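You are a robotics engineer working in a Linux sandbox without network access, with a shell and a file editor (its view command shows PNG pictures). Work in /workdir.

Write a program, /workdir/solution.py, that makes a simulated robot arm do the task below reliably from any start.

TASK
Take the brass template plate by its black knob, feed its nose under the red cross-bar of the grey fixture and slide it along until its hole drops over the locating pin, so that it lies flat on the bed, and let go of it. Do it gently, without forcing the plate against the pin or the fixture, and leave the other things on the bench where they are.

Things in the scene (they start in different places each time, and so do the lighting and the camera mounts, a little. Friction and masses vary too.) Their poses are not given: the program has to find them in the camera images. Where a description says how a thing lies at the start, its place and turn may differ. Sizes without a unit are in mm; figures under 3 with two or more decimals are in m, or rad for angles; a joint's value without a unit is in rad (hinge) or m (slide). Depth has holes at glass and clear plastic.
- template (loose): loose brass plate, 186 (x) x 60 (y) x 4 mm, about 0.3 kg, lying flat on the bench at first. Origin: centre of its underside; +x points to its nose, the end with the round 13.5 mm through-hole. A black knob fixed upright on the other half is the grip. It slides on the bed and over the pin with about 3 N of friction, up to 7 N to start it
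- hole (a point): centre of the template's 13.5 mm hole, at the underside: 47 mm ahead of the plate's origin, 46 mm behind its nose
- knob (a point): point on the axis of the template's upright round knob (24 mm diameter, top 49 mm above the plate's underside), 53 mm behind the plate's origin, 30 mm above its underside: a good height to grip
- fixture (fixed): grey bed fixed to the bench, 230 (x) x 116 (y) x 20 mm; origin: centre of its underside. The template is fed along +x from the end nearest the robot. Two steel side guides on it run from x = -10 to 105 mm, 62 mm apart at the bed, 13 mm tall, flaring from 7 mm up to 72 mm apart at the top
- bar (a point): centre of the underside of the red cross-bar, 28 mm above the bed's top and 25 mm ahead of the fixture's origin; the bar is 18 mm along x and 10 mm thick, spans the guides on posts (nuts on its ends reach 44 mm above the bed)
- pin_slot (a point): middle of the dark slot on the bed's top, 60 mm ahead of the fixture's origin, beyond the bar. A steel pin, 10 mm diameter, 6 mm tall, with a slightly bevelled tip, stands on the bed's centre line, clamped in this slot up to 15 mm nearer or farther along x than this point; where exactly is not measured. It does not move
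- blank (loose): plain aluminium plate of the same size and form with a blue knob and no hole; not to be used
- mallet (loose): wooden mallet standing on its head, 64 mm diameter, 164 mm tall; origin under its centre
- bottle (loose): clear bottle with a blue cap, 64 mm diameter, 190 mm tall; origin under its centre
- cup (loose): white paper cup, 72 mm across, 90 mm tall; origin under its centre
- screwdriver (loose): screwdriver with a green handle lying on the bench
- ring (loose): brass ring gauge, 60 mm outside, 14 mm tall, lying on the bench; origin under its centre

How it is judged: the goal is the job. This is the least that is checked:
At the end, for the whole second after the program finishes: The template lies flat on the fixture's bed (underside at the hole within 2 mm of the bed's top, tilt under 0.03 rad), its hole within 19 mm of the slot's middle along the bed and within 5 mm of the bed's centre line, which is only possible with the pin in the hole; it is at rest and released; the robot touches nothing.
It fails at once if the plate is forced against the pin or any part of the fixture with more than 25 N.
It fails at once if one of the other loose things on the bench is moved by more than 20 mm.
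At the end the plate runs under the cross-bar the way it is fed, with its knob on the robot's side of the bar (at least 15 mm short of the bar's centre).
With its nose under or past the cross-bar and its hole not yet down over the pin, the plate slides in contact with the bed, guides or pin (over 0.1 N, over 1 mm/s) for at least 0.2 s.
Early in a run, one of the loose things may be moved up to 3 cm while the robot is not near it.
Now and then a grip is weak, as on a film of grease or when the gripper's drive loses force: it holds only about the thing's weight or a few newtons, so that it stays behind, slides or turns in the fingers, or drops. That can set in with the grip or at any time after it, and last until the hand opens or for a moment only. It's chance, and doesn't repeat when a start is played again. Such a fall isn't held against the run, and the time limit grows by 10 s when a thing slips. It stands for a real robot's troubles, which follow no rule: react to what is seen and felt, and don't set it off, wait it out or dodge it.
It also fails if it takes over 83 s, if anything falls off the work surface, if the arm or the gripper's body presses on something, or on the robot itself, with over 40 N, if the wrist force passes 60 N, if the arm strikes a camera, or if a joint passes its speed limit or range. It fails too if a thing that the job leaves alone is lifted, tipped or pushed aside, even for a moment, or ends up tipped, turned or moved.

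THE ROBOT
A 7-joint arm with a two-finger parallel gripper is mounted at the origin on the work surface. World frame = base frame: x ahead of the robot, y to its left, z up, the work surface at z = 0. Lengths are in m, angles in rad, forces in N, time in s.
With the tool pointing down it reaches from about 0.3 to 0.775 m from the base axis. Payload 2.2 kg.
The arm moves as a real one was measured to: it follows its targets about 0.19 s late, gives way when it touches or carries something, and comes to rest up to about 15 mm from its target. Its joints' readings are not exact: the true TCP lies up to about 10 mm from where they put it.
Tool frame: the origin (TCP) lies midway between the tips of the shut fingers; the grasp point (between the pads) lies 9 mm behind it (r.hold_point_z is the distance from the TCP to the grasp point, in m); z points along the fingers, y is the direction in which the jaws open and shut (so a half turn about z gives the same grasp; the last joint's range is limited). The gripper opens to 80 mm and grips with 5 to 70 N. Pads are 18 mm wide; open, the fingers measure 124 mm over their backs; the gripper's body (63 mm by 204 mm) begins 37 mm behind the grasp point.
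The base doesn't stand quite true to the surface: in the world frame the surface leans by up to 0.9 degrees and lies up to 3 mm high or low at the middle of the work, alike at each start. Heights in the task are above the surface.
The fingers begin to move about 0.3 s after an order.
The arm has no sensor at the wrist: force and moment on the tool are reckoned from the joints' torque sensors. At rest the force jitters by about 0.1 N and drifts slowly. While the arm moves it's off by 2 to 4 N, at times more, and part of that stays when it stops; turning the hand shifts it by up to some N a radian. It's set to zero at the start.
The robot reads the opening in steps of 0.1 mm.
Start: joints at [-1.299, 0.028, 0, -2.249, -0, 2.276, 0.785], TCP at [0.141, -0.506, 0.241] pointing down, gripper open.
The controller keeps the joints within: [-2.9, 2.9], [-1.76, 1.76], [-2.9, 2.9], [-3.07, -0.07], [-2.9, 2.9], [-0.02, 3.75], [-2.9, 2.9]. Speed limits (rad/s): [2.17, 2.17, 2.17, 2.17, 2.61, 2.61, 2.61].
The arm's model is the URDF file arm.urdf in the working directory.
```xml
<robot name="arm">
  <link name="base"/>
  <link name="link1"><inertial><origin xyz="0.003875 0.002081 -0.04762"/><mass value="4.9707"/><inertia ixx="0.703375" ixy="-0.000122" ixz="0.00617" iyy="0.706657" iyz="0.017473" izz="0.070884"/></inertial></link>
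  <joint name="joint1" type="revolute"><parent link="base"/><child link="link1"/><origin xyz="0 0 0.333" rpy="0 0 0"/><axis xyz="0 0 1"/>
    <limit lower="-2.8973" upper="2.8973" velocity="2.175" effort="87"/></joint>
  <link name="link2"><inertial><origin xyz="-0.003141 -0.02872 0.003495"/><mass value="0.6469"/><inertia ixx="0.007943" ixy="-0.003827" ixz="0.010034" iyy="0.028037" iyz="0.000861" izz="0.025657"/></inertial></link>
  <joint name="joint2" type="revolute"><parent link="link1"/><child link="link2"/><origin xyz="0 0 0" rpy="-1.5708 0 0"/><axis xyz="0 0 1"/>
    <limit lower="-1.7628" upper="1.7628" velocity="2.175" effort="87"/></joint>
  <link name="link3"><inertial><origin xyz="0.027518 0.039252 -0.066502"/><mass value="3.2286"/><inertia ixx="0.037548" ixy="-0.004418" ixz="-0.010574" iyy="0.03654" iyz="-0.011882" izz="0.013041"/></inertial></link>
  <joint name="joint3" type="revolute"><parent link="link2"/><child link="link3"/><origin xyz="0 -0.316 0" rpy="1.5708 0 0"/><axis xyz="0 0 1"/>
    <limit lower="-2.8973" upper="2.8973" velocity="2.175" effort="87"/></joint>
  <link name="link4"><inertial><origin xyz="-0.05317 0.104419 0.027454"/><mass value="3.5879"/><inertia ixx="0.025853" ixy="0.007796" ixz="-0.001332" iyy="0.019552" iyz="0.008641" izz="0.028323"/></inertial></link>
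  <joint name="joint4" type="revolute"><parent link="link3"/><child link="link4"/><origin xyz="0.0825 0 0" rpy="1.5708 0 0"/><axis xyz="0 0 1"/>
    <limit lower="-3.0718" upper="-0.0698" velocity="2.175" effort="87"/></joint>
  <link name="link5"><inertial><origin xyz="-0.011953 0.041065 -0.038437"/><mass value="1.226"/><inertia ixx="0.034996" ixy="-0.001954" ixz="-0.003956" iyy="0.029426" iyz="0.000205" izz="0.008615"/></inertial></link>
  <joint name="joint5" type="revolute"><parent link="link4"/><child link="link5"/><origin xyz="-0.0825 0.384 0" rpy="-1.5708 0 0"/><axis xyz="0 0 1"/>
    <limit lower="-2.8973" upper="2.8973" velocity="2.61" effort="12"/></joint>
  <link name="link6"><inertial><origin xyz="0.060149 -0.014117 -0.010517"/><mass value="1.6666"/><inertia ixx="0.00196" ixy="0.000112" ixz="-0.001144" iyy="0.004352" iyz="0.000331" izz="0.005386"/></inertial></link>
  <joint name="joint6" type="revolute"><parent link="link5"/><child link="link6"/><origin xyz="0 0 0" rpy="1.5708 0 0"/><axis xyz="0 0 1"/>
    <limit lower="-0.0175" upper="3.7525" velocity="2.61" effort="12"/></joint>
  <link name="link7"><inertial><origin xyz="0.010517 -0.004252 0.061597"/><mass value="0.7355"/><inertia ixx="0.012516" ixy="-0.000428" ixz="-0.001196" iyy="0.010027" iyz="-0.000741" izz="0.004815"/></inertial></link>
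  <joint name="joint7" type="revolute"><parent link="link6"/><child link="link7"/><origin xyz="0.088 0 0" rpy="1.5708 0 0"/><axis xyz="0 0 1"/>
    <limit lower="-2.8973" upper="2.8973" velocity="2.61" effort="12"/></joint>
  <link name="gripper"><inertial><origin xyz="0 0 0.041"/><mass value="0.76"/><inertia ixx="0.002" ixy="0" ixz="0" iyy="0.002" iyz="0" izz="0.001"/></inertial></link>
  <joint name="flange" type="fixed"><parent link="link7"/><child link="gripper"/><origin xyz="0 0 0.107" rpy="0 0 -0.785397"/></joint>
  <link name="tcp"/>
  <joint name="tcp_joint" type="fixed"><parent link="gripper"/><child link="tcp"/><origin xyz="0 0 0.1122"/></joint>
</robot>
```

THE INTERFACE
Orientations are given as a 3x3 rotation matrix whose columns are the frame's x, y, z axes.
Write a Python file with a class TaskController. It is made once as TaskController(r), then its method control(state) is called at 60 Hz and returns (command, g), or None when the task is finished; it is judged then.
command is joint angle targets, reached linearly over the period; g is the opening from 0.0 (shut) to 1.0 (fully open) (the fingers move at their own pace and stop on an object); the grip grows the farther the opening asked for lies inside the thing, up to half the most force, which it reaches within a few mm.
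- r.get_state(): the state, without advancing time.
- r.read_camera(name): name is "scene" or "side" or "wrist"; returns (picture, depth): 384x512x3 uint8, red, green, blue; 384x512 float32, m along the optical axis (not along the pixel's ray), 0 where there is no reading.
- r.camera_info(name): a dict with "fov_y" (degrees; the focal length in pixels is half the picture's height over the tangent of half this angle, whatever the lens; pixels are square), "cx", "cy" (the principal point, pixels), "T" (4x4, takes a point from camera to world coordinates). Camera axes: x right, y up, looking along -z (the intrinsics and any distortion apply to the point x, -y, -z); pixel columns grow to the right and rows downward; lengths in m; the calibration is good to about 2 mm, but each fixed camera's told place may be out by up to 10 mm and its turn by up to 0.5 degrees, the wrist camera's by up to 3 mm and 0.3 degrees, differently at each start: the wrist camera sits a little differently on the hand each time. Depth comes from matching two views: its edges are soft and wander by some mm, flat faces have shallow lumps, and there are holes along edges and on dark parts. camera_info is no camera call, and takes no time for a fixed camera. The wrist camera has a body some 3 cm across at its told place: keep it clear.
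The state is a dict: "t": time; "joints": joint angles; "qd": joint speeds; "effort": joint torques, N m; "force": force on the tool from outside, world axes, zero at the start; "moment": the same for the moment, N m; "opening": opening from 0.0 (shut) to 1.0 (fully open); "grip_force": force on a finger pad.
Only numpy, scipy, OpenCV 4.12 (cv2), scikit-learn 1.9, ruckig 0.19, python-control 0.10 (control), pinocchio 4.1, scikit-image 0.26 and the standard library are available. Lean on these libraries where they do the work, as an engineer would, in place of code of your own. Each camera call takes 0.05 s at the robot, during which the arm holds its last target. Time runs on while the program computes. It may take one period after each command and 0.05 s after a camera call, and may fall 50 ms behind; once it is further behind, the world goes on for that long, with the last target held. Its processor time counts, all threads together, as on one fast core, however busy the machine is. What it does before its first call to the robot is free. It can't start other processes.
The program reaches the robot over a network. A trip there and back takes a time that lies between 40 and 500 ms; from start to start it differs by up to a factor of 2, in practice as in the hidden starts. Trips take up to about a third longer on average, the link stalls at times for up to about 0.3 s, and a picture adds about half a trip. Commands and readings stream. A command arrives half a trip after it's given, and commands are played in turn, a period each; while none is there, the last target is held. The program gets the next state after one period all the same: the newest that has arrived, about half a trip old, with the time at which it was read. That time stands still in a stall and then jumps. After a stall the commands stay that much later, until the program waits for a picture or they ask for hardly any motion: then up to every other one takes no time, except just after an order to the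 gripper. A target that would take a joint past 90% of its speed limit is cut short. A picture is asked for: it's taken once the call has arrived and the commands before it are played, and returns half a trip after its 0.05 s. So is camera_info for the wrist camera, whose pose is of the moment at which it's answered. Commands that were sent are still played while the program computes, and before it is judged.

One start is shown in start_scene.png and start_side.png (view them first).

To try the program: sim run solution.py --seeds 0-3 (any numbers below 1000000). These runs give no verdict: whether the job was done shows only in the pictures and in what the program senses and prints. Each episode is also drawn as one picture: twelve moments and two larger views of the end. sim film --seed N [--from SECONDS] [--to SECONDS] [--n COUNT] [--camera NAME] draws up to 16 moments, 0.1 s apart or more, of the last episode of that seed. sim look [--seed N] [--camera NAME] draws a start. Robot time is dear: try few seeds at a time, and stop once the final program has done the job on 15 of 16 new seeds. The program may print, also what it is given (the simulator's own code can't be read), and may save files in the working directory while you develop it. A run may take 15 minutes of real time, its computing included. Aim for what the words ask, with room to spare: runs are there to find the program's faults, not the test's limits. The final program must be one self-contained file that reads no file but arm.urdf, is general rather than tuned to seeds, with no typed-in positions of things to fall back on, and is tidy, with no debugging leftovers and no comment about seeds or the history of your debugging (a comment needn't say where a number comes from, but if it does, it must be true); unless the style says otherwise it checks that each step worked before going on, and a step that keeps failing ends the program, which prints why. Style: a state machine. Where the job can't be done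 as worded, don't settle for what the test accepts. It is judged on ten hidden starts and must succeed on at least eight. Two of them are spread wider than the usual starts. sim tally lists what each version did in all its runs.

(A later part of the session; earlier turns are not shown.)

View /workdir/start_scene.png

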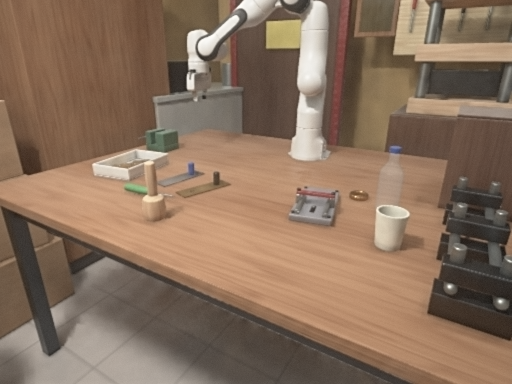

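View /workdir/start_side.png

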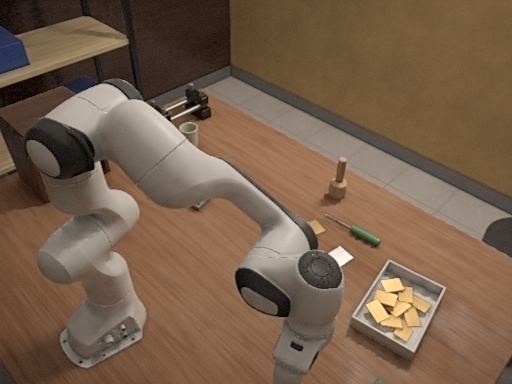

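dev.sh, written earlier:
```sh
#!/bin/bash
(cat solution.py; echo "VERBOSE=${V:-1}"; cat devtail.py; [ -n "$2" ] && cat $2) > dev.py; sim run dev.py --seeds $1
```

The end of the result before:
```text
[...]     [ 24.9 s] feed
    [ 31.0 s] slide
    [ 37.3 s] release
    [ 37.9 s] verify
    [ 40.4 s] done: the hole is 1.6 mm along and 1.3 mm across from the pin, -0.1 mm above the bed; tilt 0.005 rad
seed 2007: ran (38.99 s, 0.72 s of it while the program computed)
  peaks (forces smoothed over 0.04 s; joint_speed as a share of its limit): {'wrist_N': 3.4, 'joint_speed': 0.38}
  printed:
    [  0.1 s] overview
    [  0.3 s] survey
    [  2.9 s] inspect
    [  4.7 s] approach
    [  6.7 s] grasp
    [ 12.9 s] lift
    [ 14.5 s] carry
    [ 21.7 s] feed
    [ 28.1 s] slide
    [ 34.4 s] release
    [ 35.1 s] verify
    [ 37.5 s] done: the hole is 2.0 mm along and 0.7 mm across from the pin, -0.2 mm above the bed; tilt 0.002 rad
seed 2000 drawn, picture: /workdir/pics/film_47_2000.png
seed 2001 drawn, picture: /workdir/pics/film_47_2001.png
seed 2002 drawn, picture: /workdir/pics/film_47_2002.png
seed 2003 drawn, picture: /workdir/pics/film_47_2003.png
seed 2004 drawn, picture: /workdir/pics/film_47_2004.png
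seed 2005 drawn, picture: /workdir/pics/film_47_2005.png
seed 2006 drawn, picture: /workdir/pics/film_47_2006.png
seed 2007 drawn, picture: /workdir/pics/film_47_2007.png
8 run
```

```bash
cd /workdir; sim run solution.py --seeds 2008-2015 | grep -Ev "\] (overview|survey|inspect|approach|grasp|lift|carry|feed|slide|release|verify)$|printed"; python - <<'EOF'
import cv2,glob,numpy as np
F=sorted(glob.glob('pics/film_*_20[01]?.png'),key=lambda f:f[-8:])
I=[]
for f in F:
    im=cv2.imread(f); t=np.hstack([im[675:1125,150:500],np.vstack([im[0:225,0:300],im[450:675,900:1200]])]); cv2.putText(t,f[-8:-4],(5,440),0,.8,(0,255,255),2); I.append(t)
cv2.imwrite('a.png',np.vstack([np.hstack(I[i:i+4]) for i in range(0,16,4)]))
EOF
sim tally
```

View /workdir/a.png

```text
seed 2008: ran (49.27 s, 0.59 s of it while the program computed)
  peaks (forces smoothed over 0.04 s; joint_speed as a share of its limit): {'wrist_N': 4.46, 'joint_speed': 0.74}
    [ 47.8 s] done: the hole is 1.8 mm along and -0.2 mm across from the pin, -0.2 mm above the bed; tilt 0.002 rad
seed 2009: ran (41.72 s, 0.55 s of it while the program computed)
  peaks (forces smoothed over 0.04 s; joint_speed as a share of its limit): {'wrist_N': 4.46, 'joint_speed': 0.43}
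    [ 40.3 s] done: the hole is 1.6 mm along and -0.1 mm across from the pin, -0.2 mm above the bed; tilt 0.001 rad
seed 2010: ran (40.03 s, 0.78 s of it while the program computed)
  peaks (forces smoothed over 0.04 s; joint_speed as a share of its limit): {'wrist_N': 5.0, 'joint_speed': 0.73}
    [ 38.6 s] done: the hole is 1.5 mm along and 0.1 mm across from the pin, -0.1 mm above the bed; tilt 0.003 rad
seed 2011: ran (41.95 s, 0.55 s of it while the program computed)
  peaks (forces smoothed over 0.04 s; joint_speed as a share of its limit): {'wrist_N': 4.31, 'joint_speed': 0.48}
    [ 40.5 s] done: the hole is 1.4 mm along and 1.2 mm across from the pin, -0.2 mm above the bed; tilt 0.003 rad
seed 2012: ran (73.59 s, 1.05 s of it while the program computed)
  peaks (forces smoothed over 0.04 s; joint_speed as a share of its limit): {'wrist_N': 6.93, 'joint_speed': 0.74}
    [ 19.1 s] carry failed: the template slipped by 2 mm, tilting 0.16 rad and turning -0.02 rad
    [ 19.1 s] set_down
    [ 38.4 s] carry failed: the template slipped by 1 mm, tilting 0.16 rad and turning 0.01 rad
    [ 38.4 s] set_down
    [ 72.1 s] done: the hole is 1.9 mm along and 1.1 mm across from the pin, -0.2 mm above the bed; tilt 0.003 rad
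seed 2013: ran (35.81 s, 0.47 s of it while the program computed)
  peaks (forces smoothed over 0.04 s; joint_speed as a share of its limit): {'wrist_N': 4.56, 'joint_speed': 0.45}
    [ 34.4 s] done: the hole is 1.9 mm along and -0.2 mm across from the pin, -0.2 mm above the bed; tilt 0.002 rad
seed 2014: ran (39.98 s, 0.6 s of it while the program computed)
  peaks (forces smoothed over 0.04 s; joint_speed as a share of its limit): {'wrist_N': 4.14, 'joint_speed': 0.74}
    [ 38.5 s] done: the hole is 2.1 mm along and -0.1 mm across from the pin, -0.2 mm above the bed; tilt 0.003 rad
seed 2015: ran (38.06 s, 0.71 s of it while the program computed)
  peaks (forces smoothed over 0.04 s; joint_speed as a share of its limit): {'wrist_N': 4.56, 'joint_speed': 0.52}
    [ 36.6 s] done: the hole is 1.5 mm along and -1.4 mm across from the pin, -0.2 mm above the bed; tilt 0.003 rad
seed 2008 drawn, picture: /workdir/pics/film_55_2008.png
seed 2009 drawn, picture: /workdir/pics/film_55_2009.png
seed 2010 drawn, picture: /workdir/pics/film_55_2010.png
seed 2011 drawn, picture: /workdir/pics/film_55_2011.png
seed 2012 drawn, picture: /workdir/pics/film_55_2012.png
seed 2013 drawn, picture: /workdir/pics/film_55_2013.png
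seed 2014 drawn, picture: /workdir/pics/film_55_2014.png
seed 2015 drawn, picture: /workdir/pics/film_55_2015.png
8 run
version 1, explore.py: 3 runs, on seeds 1-3; peak wrist force 1 N, highest fall 0 mm, largest shift of a thing to be left alone 0 mm
version 2, explore3.py: 1 runs, on seeds 4; peak wrist force 1 N, highest fall 0 mm, largest shift of a thing to be left alone 0 mm
version 3, explore2.py: 8 runs, on seeds 5-12; peak wrist force 3 N, highest fall 0 mm, largest shift of a thing to be left alone 0 mm
version 4, dev.py: 1 runs, on seeds 1; peak wrist force 2 N, highest fall 0 mm, largest shift of a thing to be left alone 0 mm
version 5, dev.py: 1 runs, on seeds 1; peak wrist force 4 N, highest fall 0 mm, largest shift of a thing to be left alone 0 mm
version 6, dev.py: 4 runs, on seeds 4-7; peak wrist force 14 N, highest fall 0 mm, largest shift of a thing to be left alone 0 mm
version 7, dev.py: 4 runs, on seeds 4-7; peak wrist force 6 N, highest fall 14 mm, largest shift of a thing to be left alone 0 mm
version 8, dev.py: 8 runs, on seeds 100-107; peak wrist force 5 N, highest fall 0 mm, largest shift of a thing to be left alone 0 mm
version 9, dev.py: 5 runs, on seeds 100,102-105; peak wrist force 5 N, highest fall 27 mm, largest shift of a thing to be left alone 0 mm
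version 10, dev.py: 4 runs, on seeds 9-12; peak wrist force 4 N, highest fall 0 mm, largest shift of a thing to be left alone 0 mm
version 11, solution.py as it stands: 16 runs, on seeds 2000-2015; peak wrist force 7 N, highest fall 0 mm, largest shift of a thing to be left alone 0 mm
```

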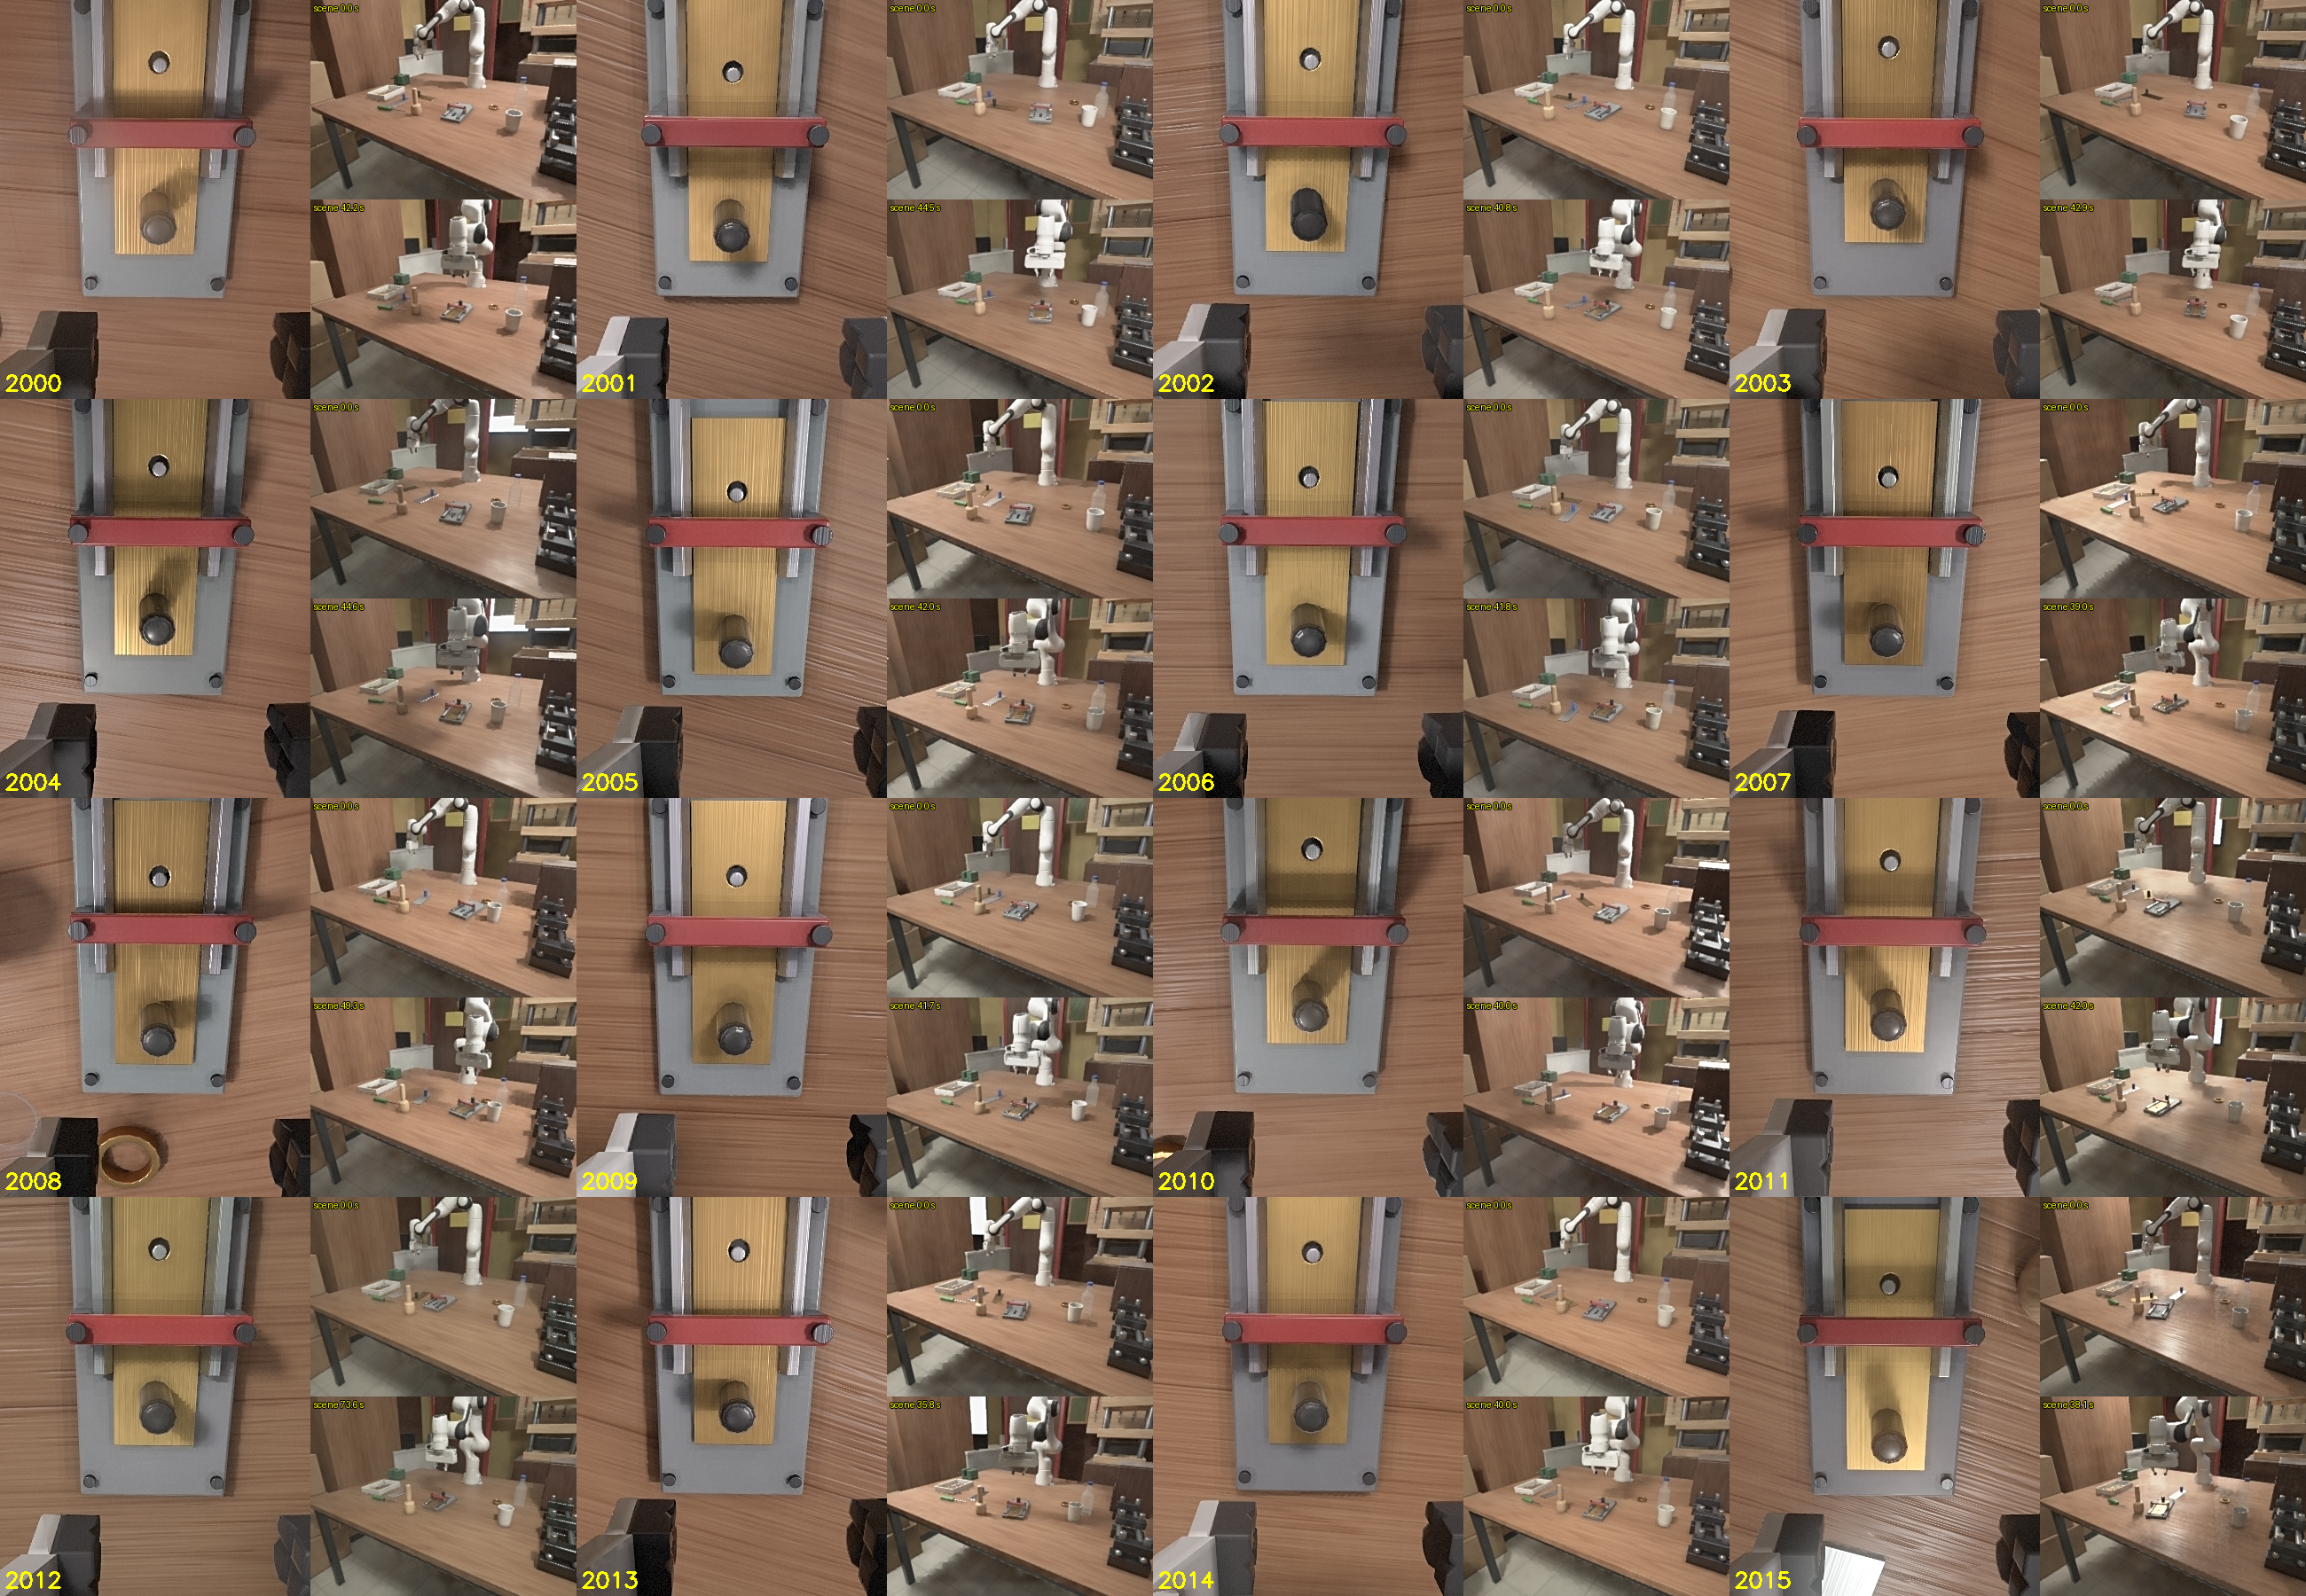

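```bash
cd /workdir; sim film --seed 2012 --from 14.5 --to 19.5 --n 16 --camera wrist; sim film --seed 2012 --from 32 --to 39.5 --n 16 --camera wrist; ls -t pics | head -3
```

```text
picture: /workdir/pics/part_1_2012.png
picture: /workdir/pics/part_2_2012.png
part_2_2012.png
part_1_2012.png
film_55_2015.png
```

View /workdir/pics/part_1_2012.png

View /workdir/pics/part_2_2012.png

View /workdir/pics/film_55_2012.png

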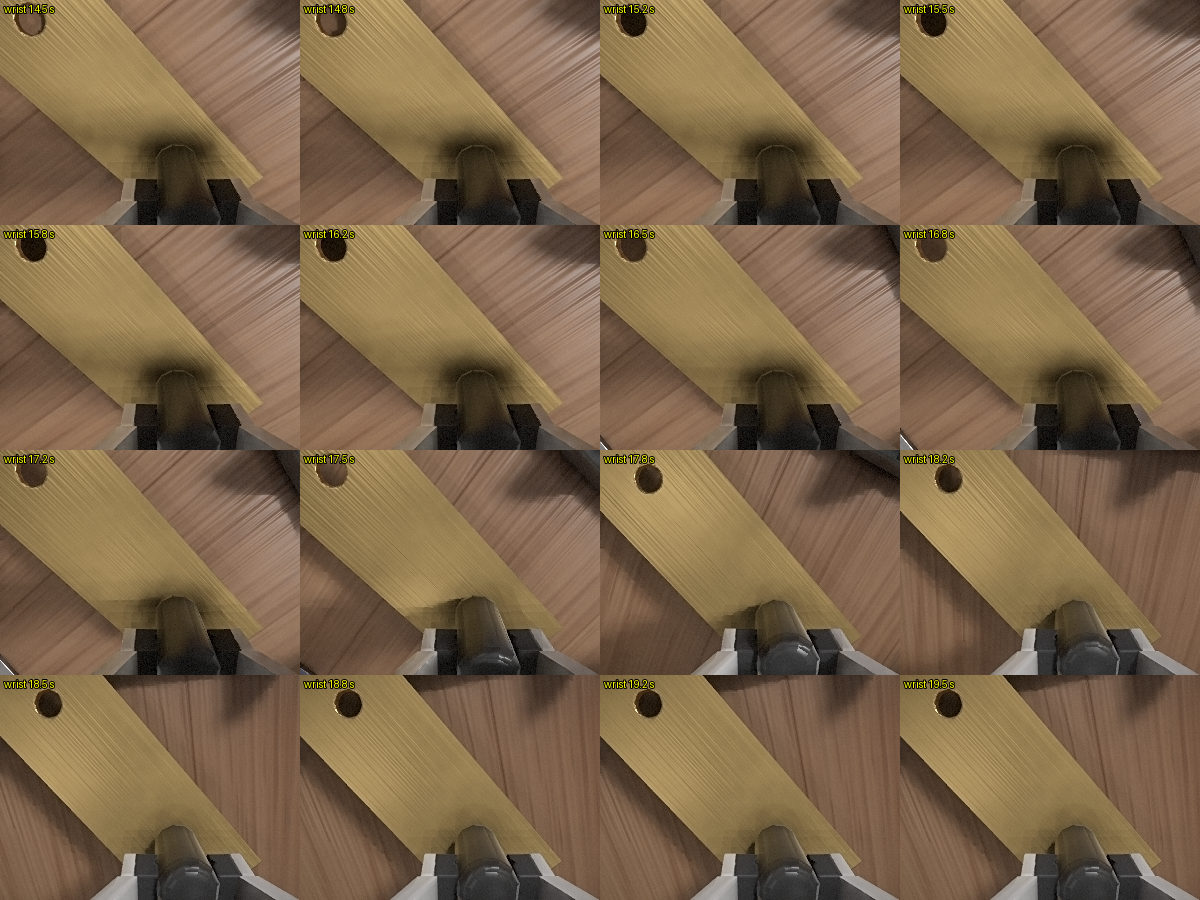

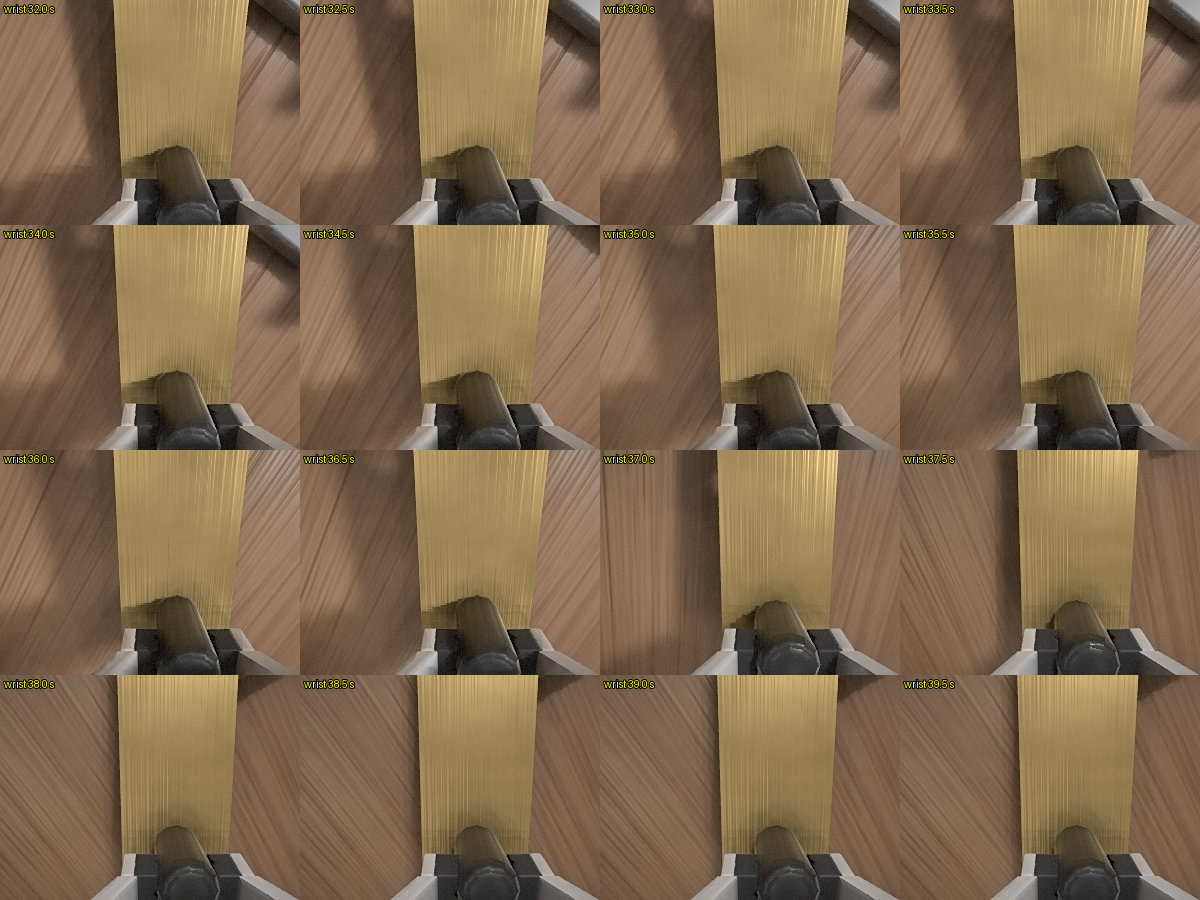

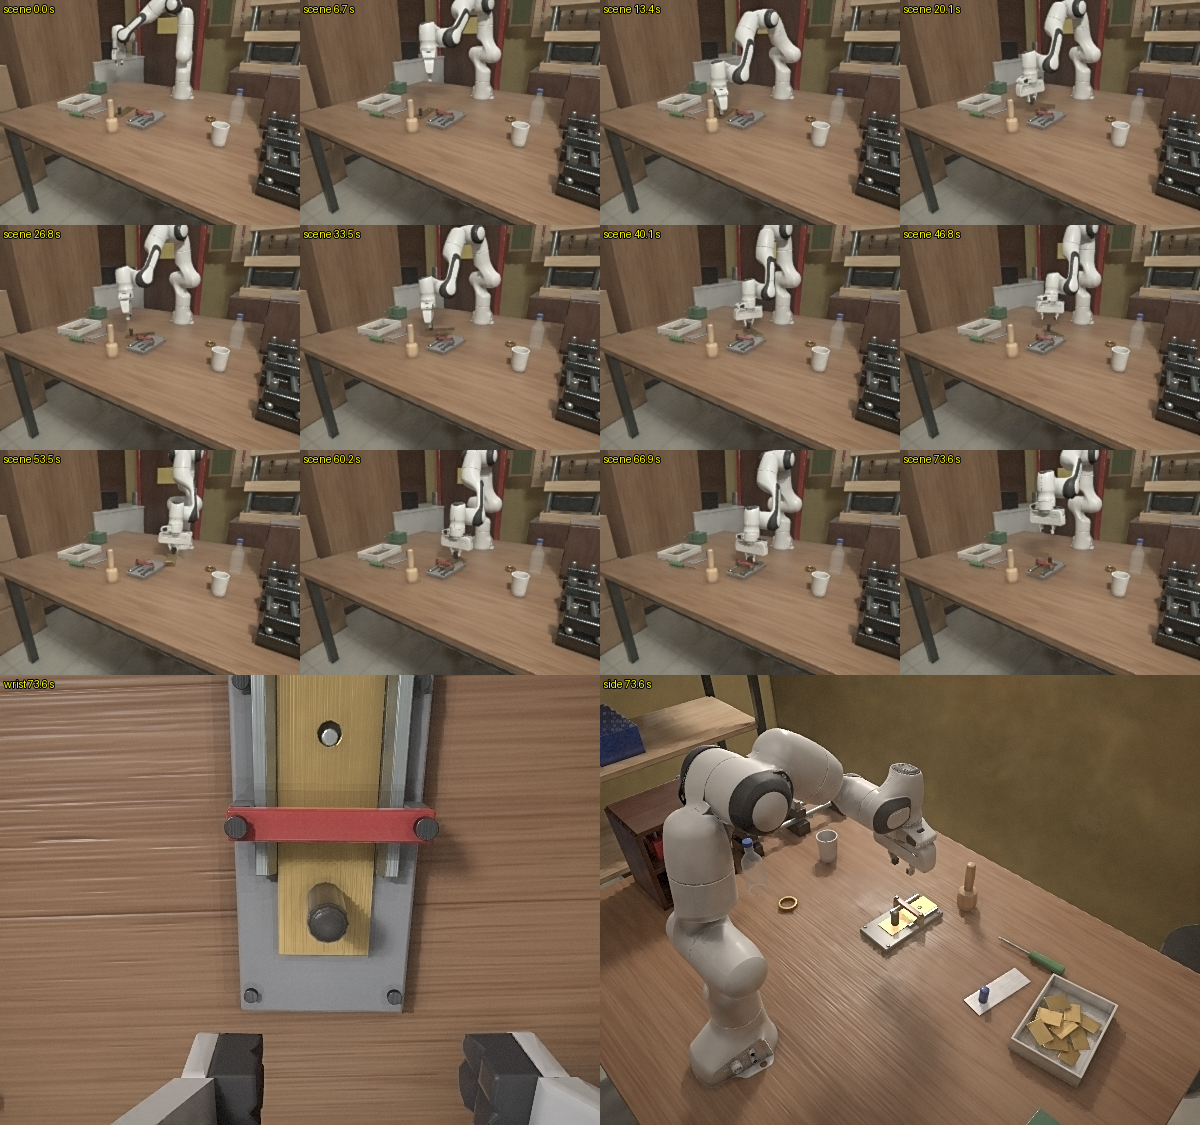

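```bash
cd /workdir; ./dev.sh 2012
```

```text
seed 2012: ran (42.65 s, 0.76 s of it while the program computed)
  peaks (forces smoothed over 0.04 s; joint_speed as a share of its limit): {'wrist_N': 3.43, 'joint_speed': 0.64}
  printed:
    [  0.1 s] overview
    [  0.3 s] survey
    [  2.8 s] inspect
    [  4.6 s] approach
    [  7.9 s] grasp
       turn -0.75 [  520.   -171.2     8.1    21.5     2.  -3049.9]
    [ 14.3 s] lift
       15.7 slip [ 0.2 -1.6  0.4  7.  11.7  1.4] gap 23.1 grip 35.0 [-1.8 -0.7 -3.5]
    [ 15.7 s] carry
       carry [ 571.4 -162.6   29.4 2488.1] [ 374.9   16.7   26.7 -805.1] (0.048, array([ 373.2, -133. ,   28.1,  182.9]))
       19.2 slip [ 0.1 -1.6  0.4  7.7 12.5  1.6] gap 23.1 grip 35.0 [-0.5 -0.1 -4.9]
       21.7 slip [ 0.1 -1.5  0.4  7.8 12.5  1.5] gap 23.1 grip 35.0 [-0.7  0.4 -3.3]
       24.0 slip [ 0.  -1.7  0.4  7.9 12.2  1.8] gap 23.1 grip 35.0 [-0.2  0.7 -4.3]
    [ 24.6 s] feed
       25.0 slip [ 0.  -1.6  0.4  7.1 12.7  1.2] gap 23.1 grip 35.0 [ 1.3  0.2 -2.5]
            bed d [-4.8  6.2  3.9 -0.   0.  11.1] hole [-69.5  -5.8  18.7  -1.    2.7 -11.4] pin 69.2
       28.8 slip [ 0.  -1.6  0.4  7.8 12.6  1.1] gap 23.1 grip 35.0 [-0.8  2.4 -3.4]
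            bed d [ 1.3 -1.8 -1.5  7.9 -2.1 -6.9] hole [ 5.4  1.5 19.1 -7.6  1.8  5.9] pin 69.2
       31.2 slip [ 0.1 -1.6  0.4  8.  12.8  2.8] gap 23.1 grip 35.0 [-1.4  1.  -4.1]
            bed d [ 0.2 -0.6 -0.7 -0.7  0.4 -2.1] hole [40.5  0.2 18.7  0.5 -0.3  3. ] pin 69.2
    [ 31.2 s] slide
       37.4 slip [ 0.  -1.4  0.4  3.2 15.5  4.5] gap 23.1 grip 35.1 [-3.   1.4  2.3]
            bed d [-0.4 -0.  -0.7 -0.5 -0.7 -0.5] hole [70.8  0.3 -0.2 -2.9  0.6  2.6] pin 69.2
    [ 37.4 s] release
    [ 38.1 s] verify
    [ 41.1 s] done: the hole is 1.6 mm along and -1.0 mm across from the pin, -0.1 mm above the bed; tilt 0.001 rad
    log 6483
seed 2012 drawn, picture: /workdir/pics/film_56_2012.png
1 run
```

```bash
cd /workdir; mkdir -p dev; mv an*.py explore*.py t_*.py i[123].py inj.py dev.py dev.sh devtail.py pics.py plot.py remap.py a.png b.png data dev/; rm -rf __pycache__; ls; sim tally | tail -2; grep -n -i "seed\|debug\|pickle" solution.py
```

```text
arm.urdf
dev
pics
solution.py
start_scene.png
start_side.png
version 11, solution.py as it stands: 16 runs, on seeds 2000-2015; peak wrist force 7 N, highest fall 0 mm, largest shift of a thing to be left alone 0 mm
version 12, dev.py: 1 runs, on seeds 2012; peak wrist force 3 N, highest fall 0 mm, largest shift of a thing to be left alone 0 mm
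254:        seed = near & (abs(local[..., 2]) < 0.015) & (from_knob(local) > 0.02)
255:        top = self.fit_face(top, PLATE_HALF, near, fit_plane(self.points[seed]), knob=held)
287:        seed = near & (abs(local[..., 2]) < 0.010) & (outside(local, BED_HALF) < 0)
288:        plane = fit_plane(self.points[seed])
289:        if plane is not None and local[seed][:, :2].std(0).min() < 0.012:
```

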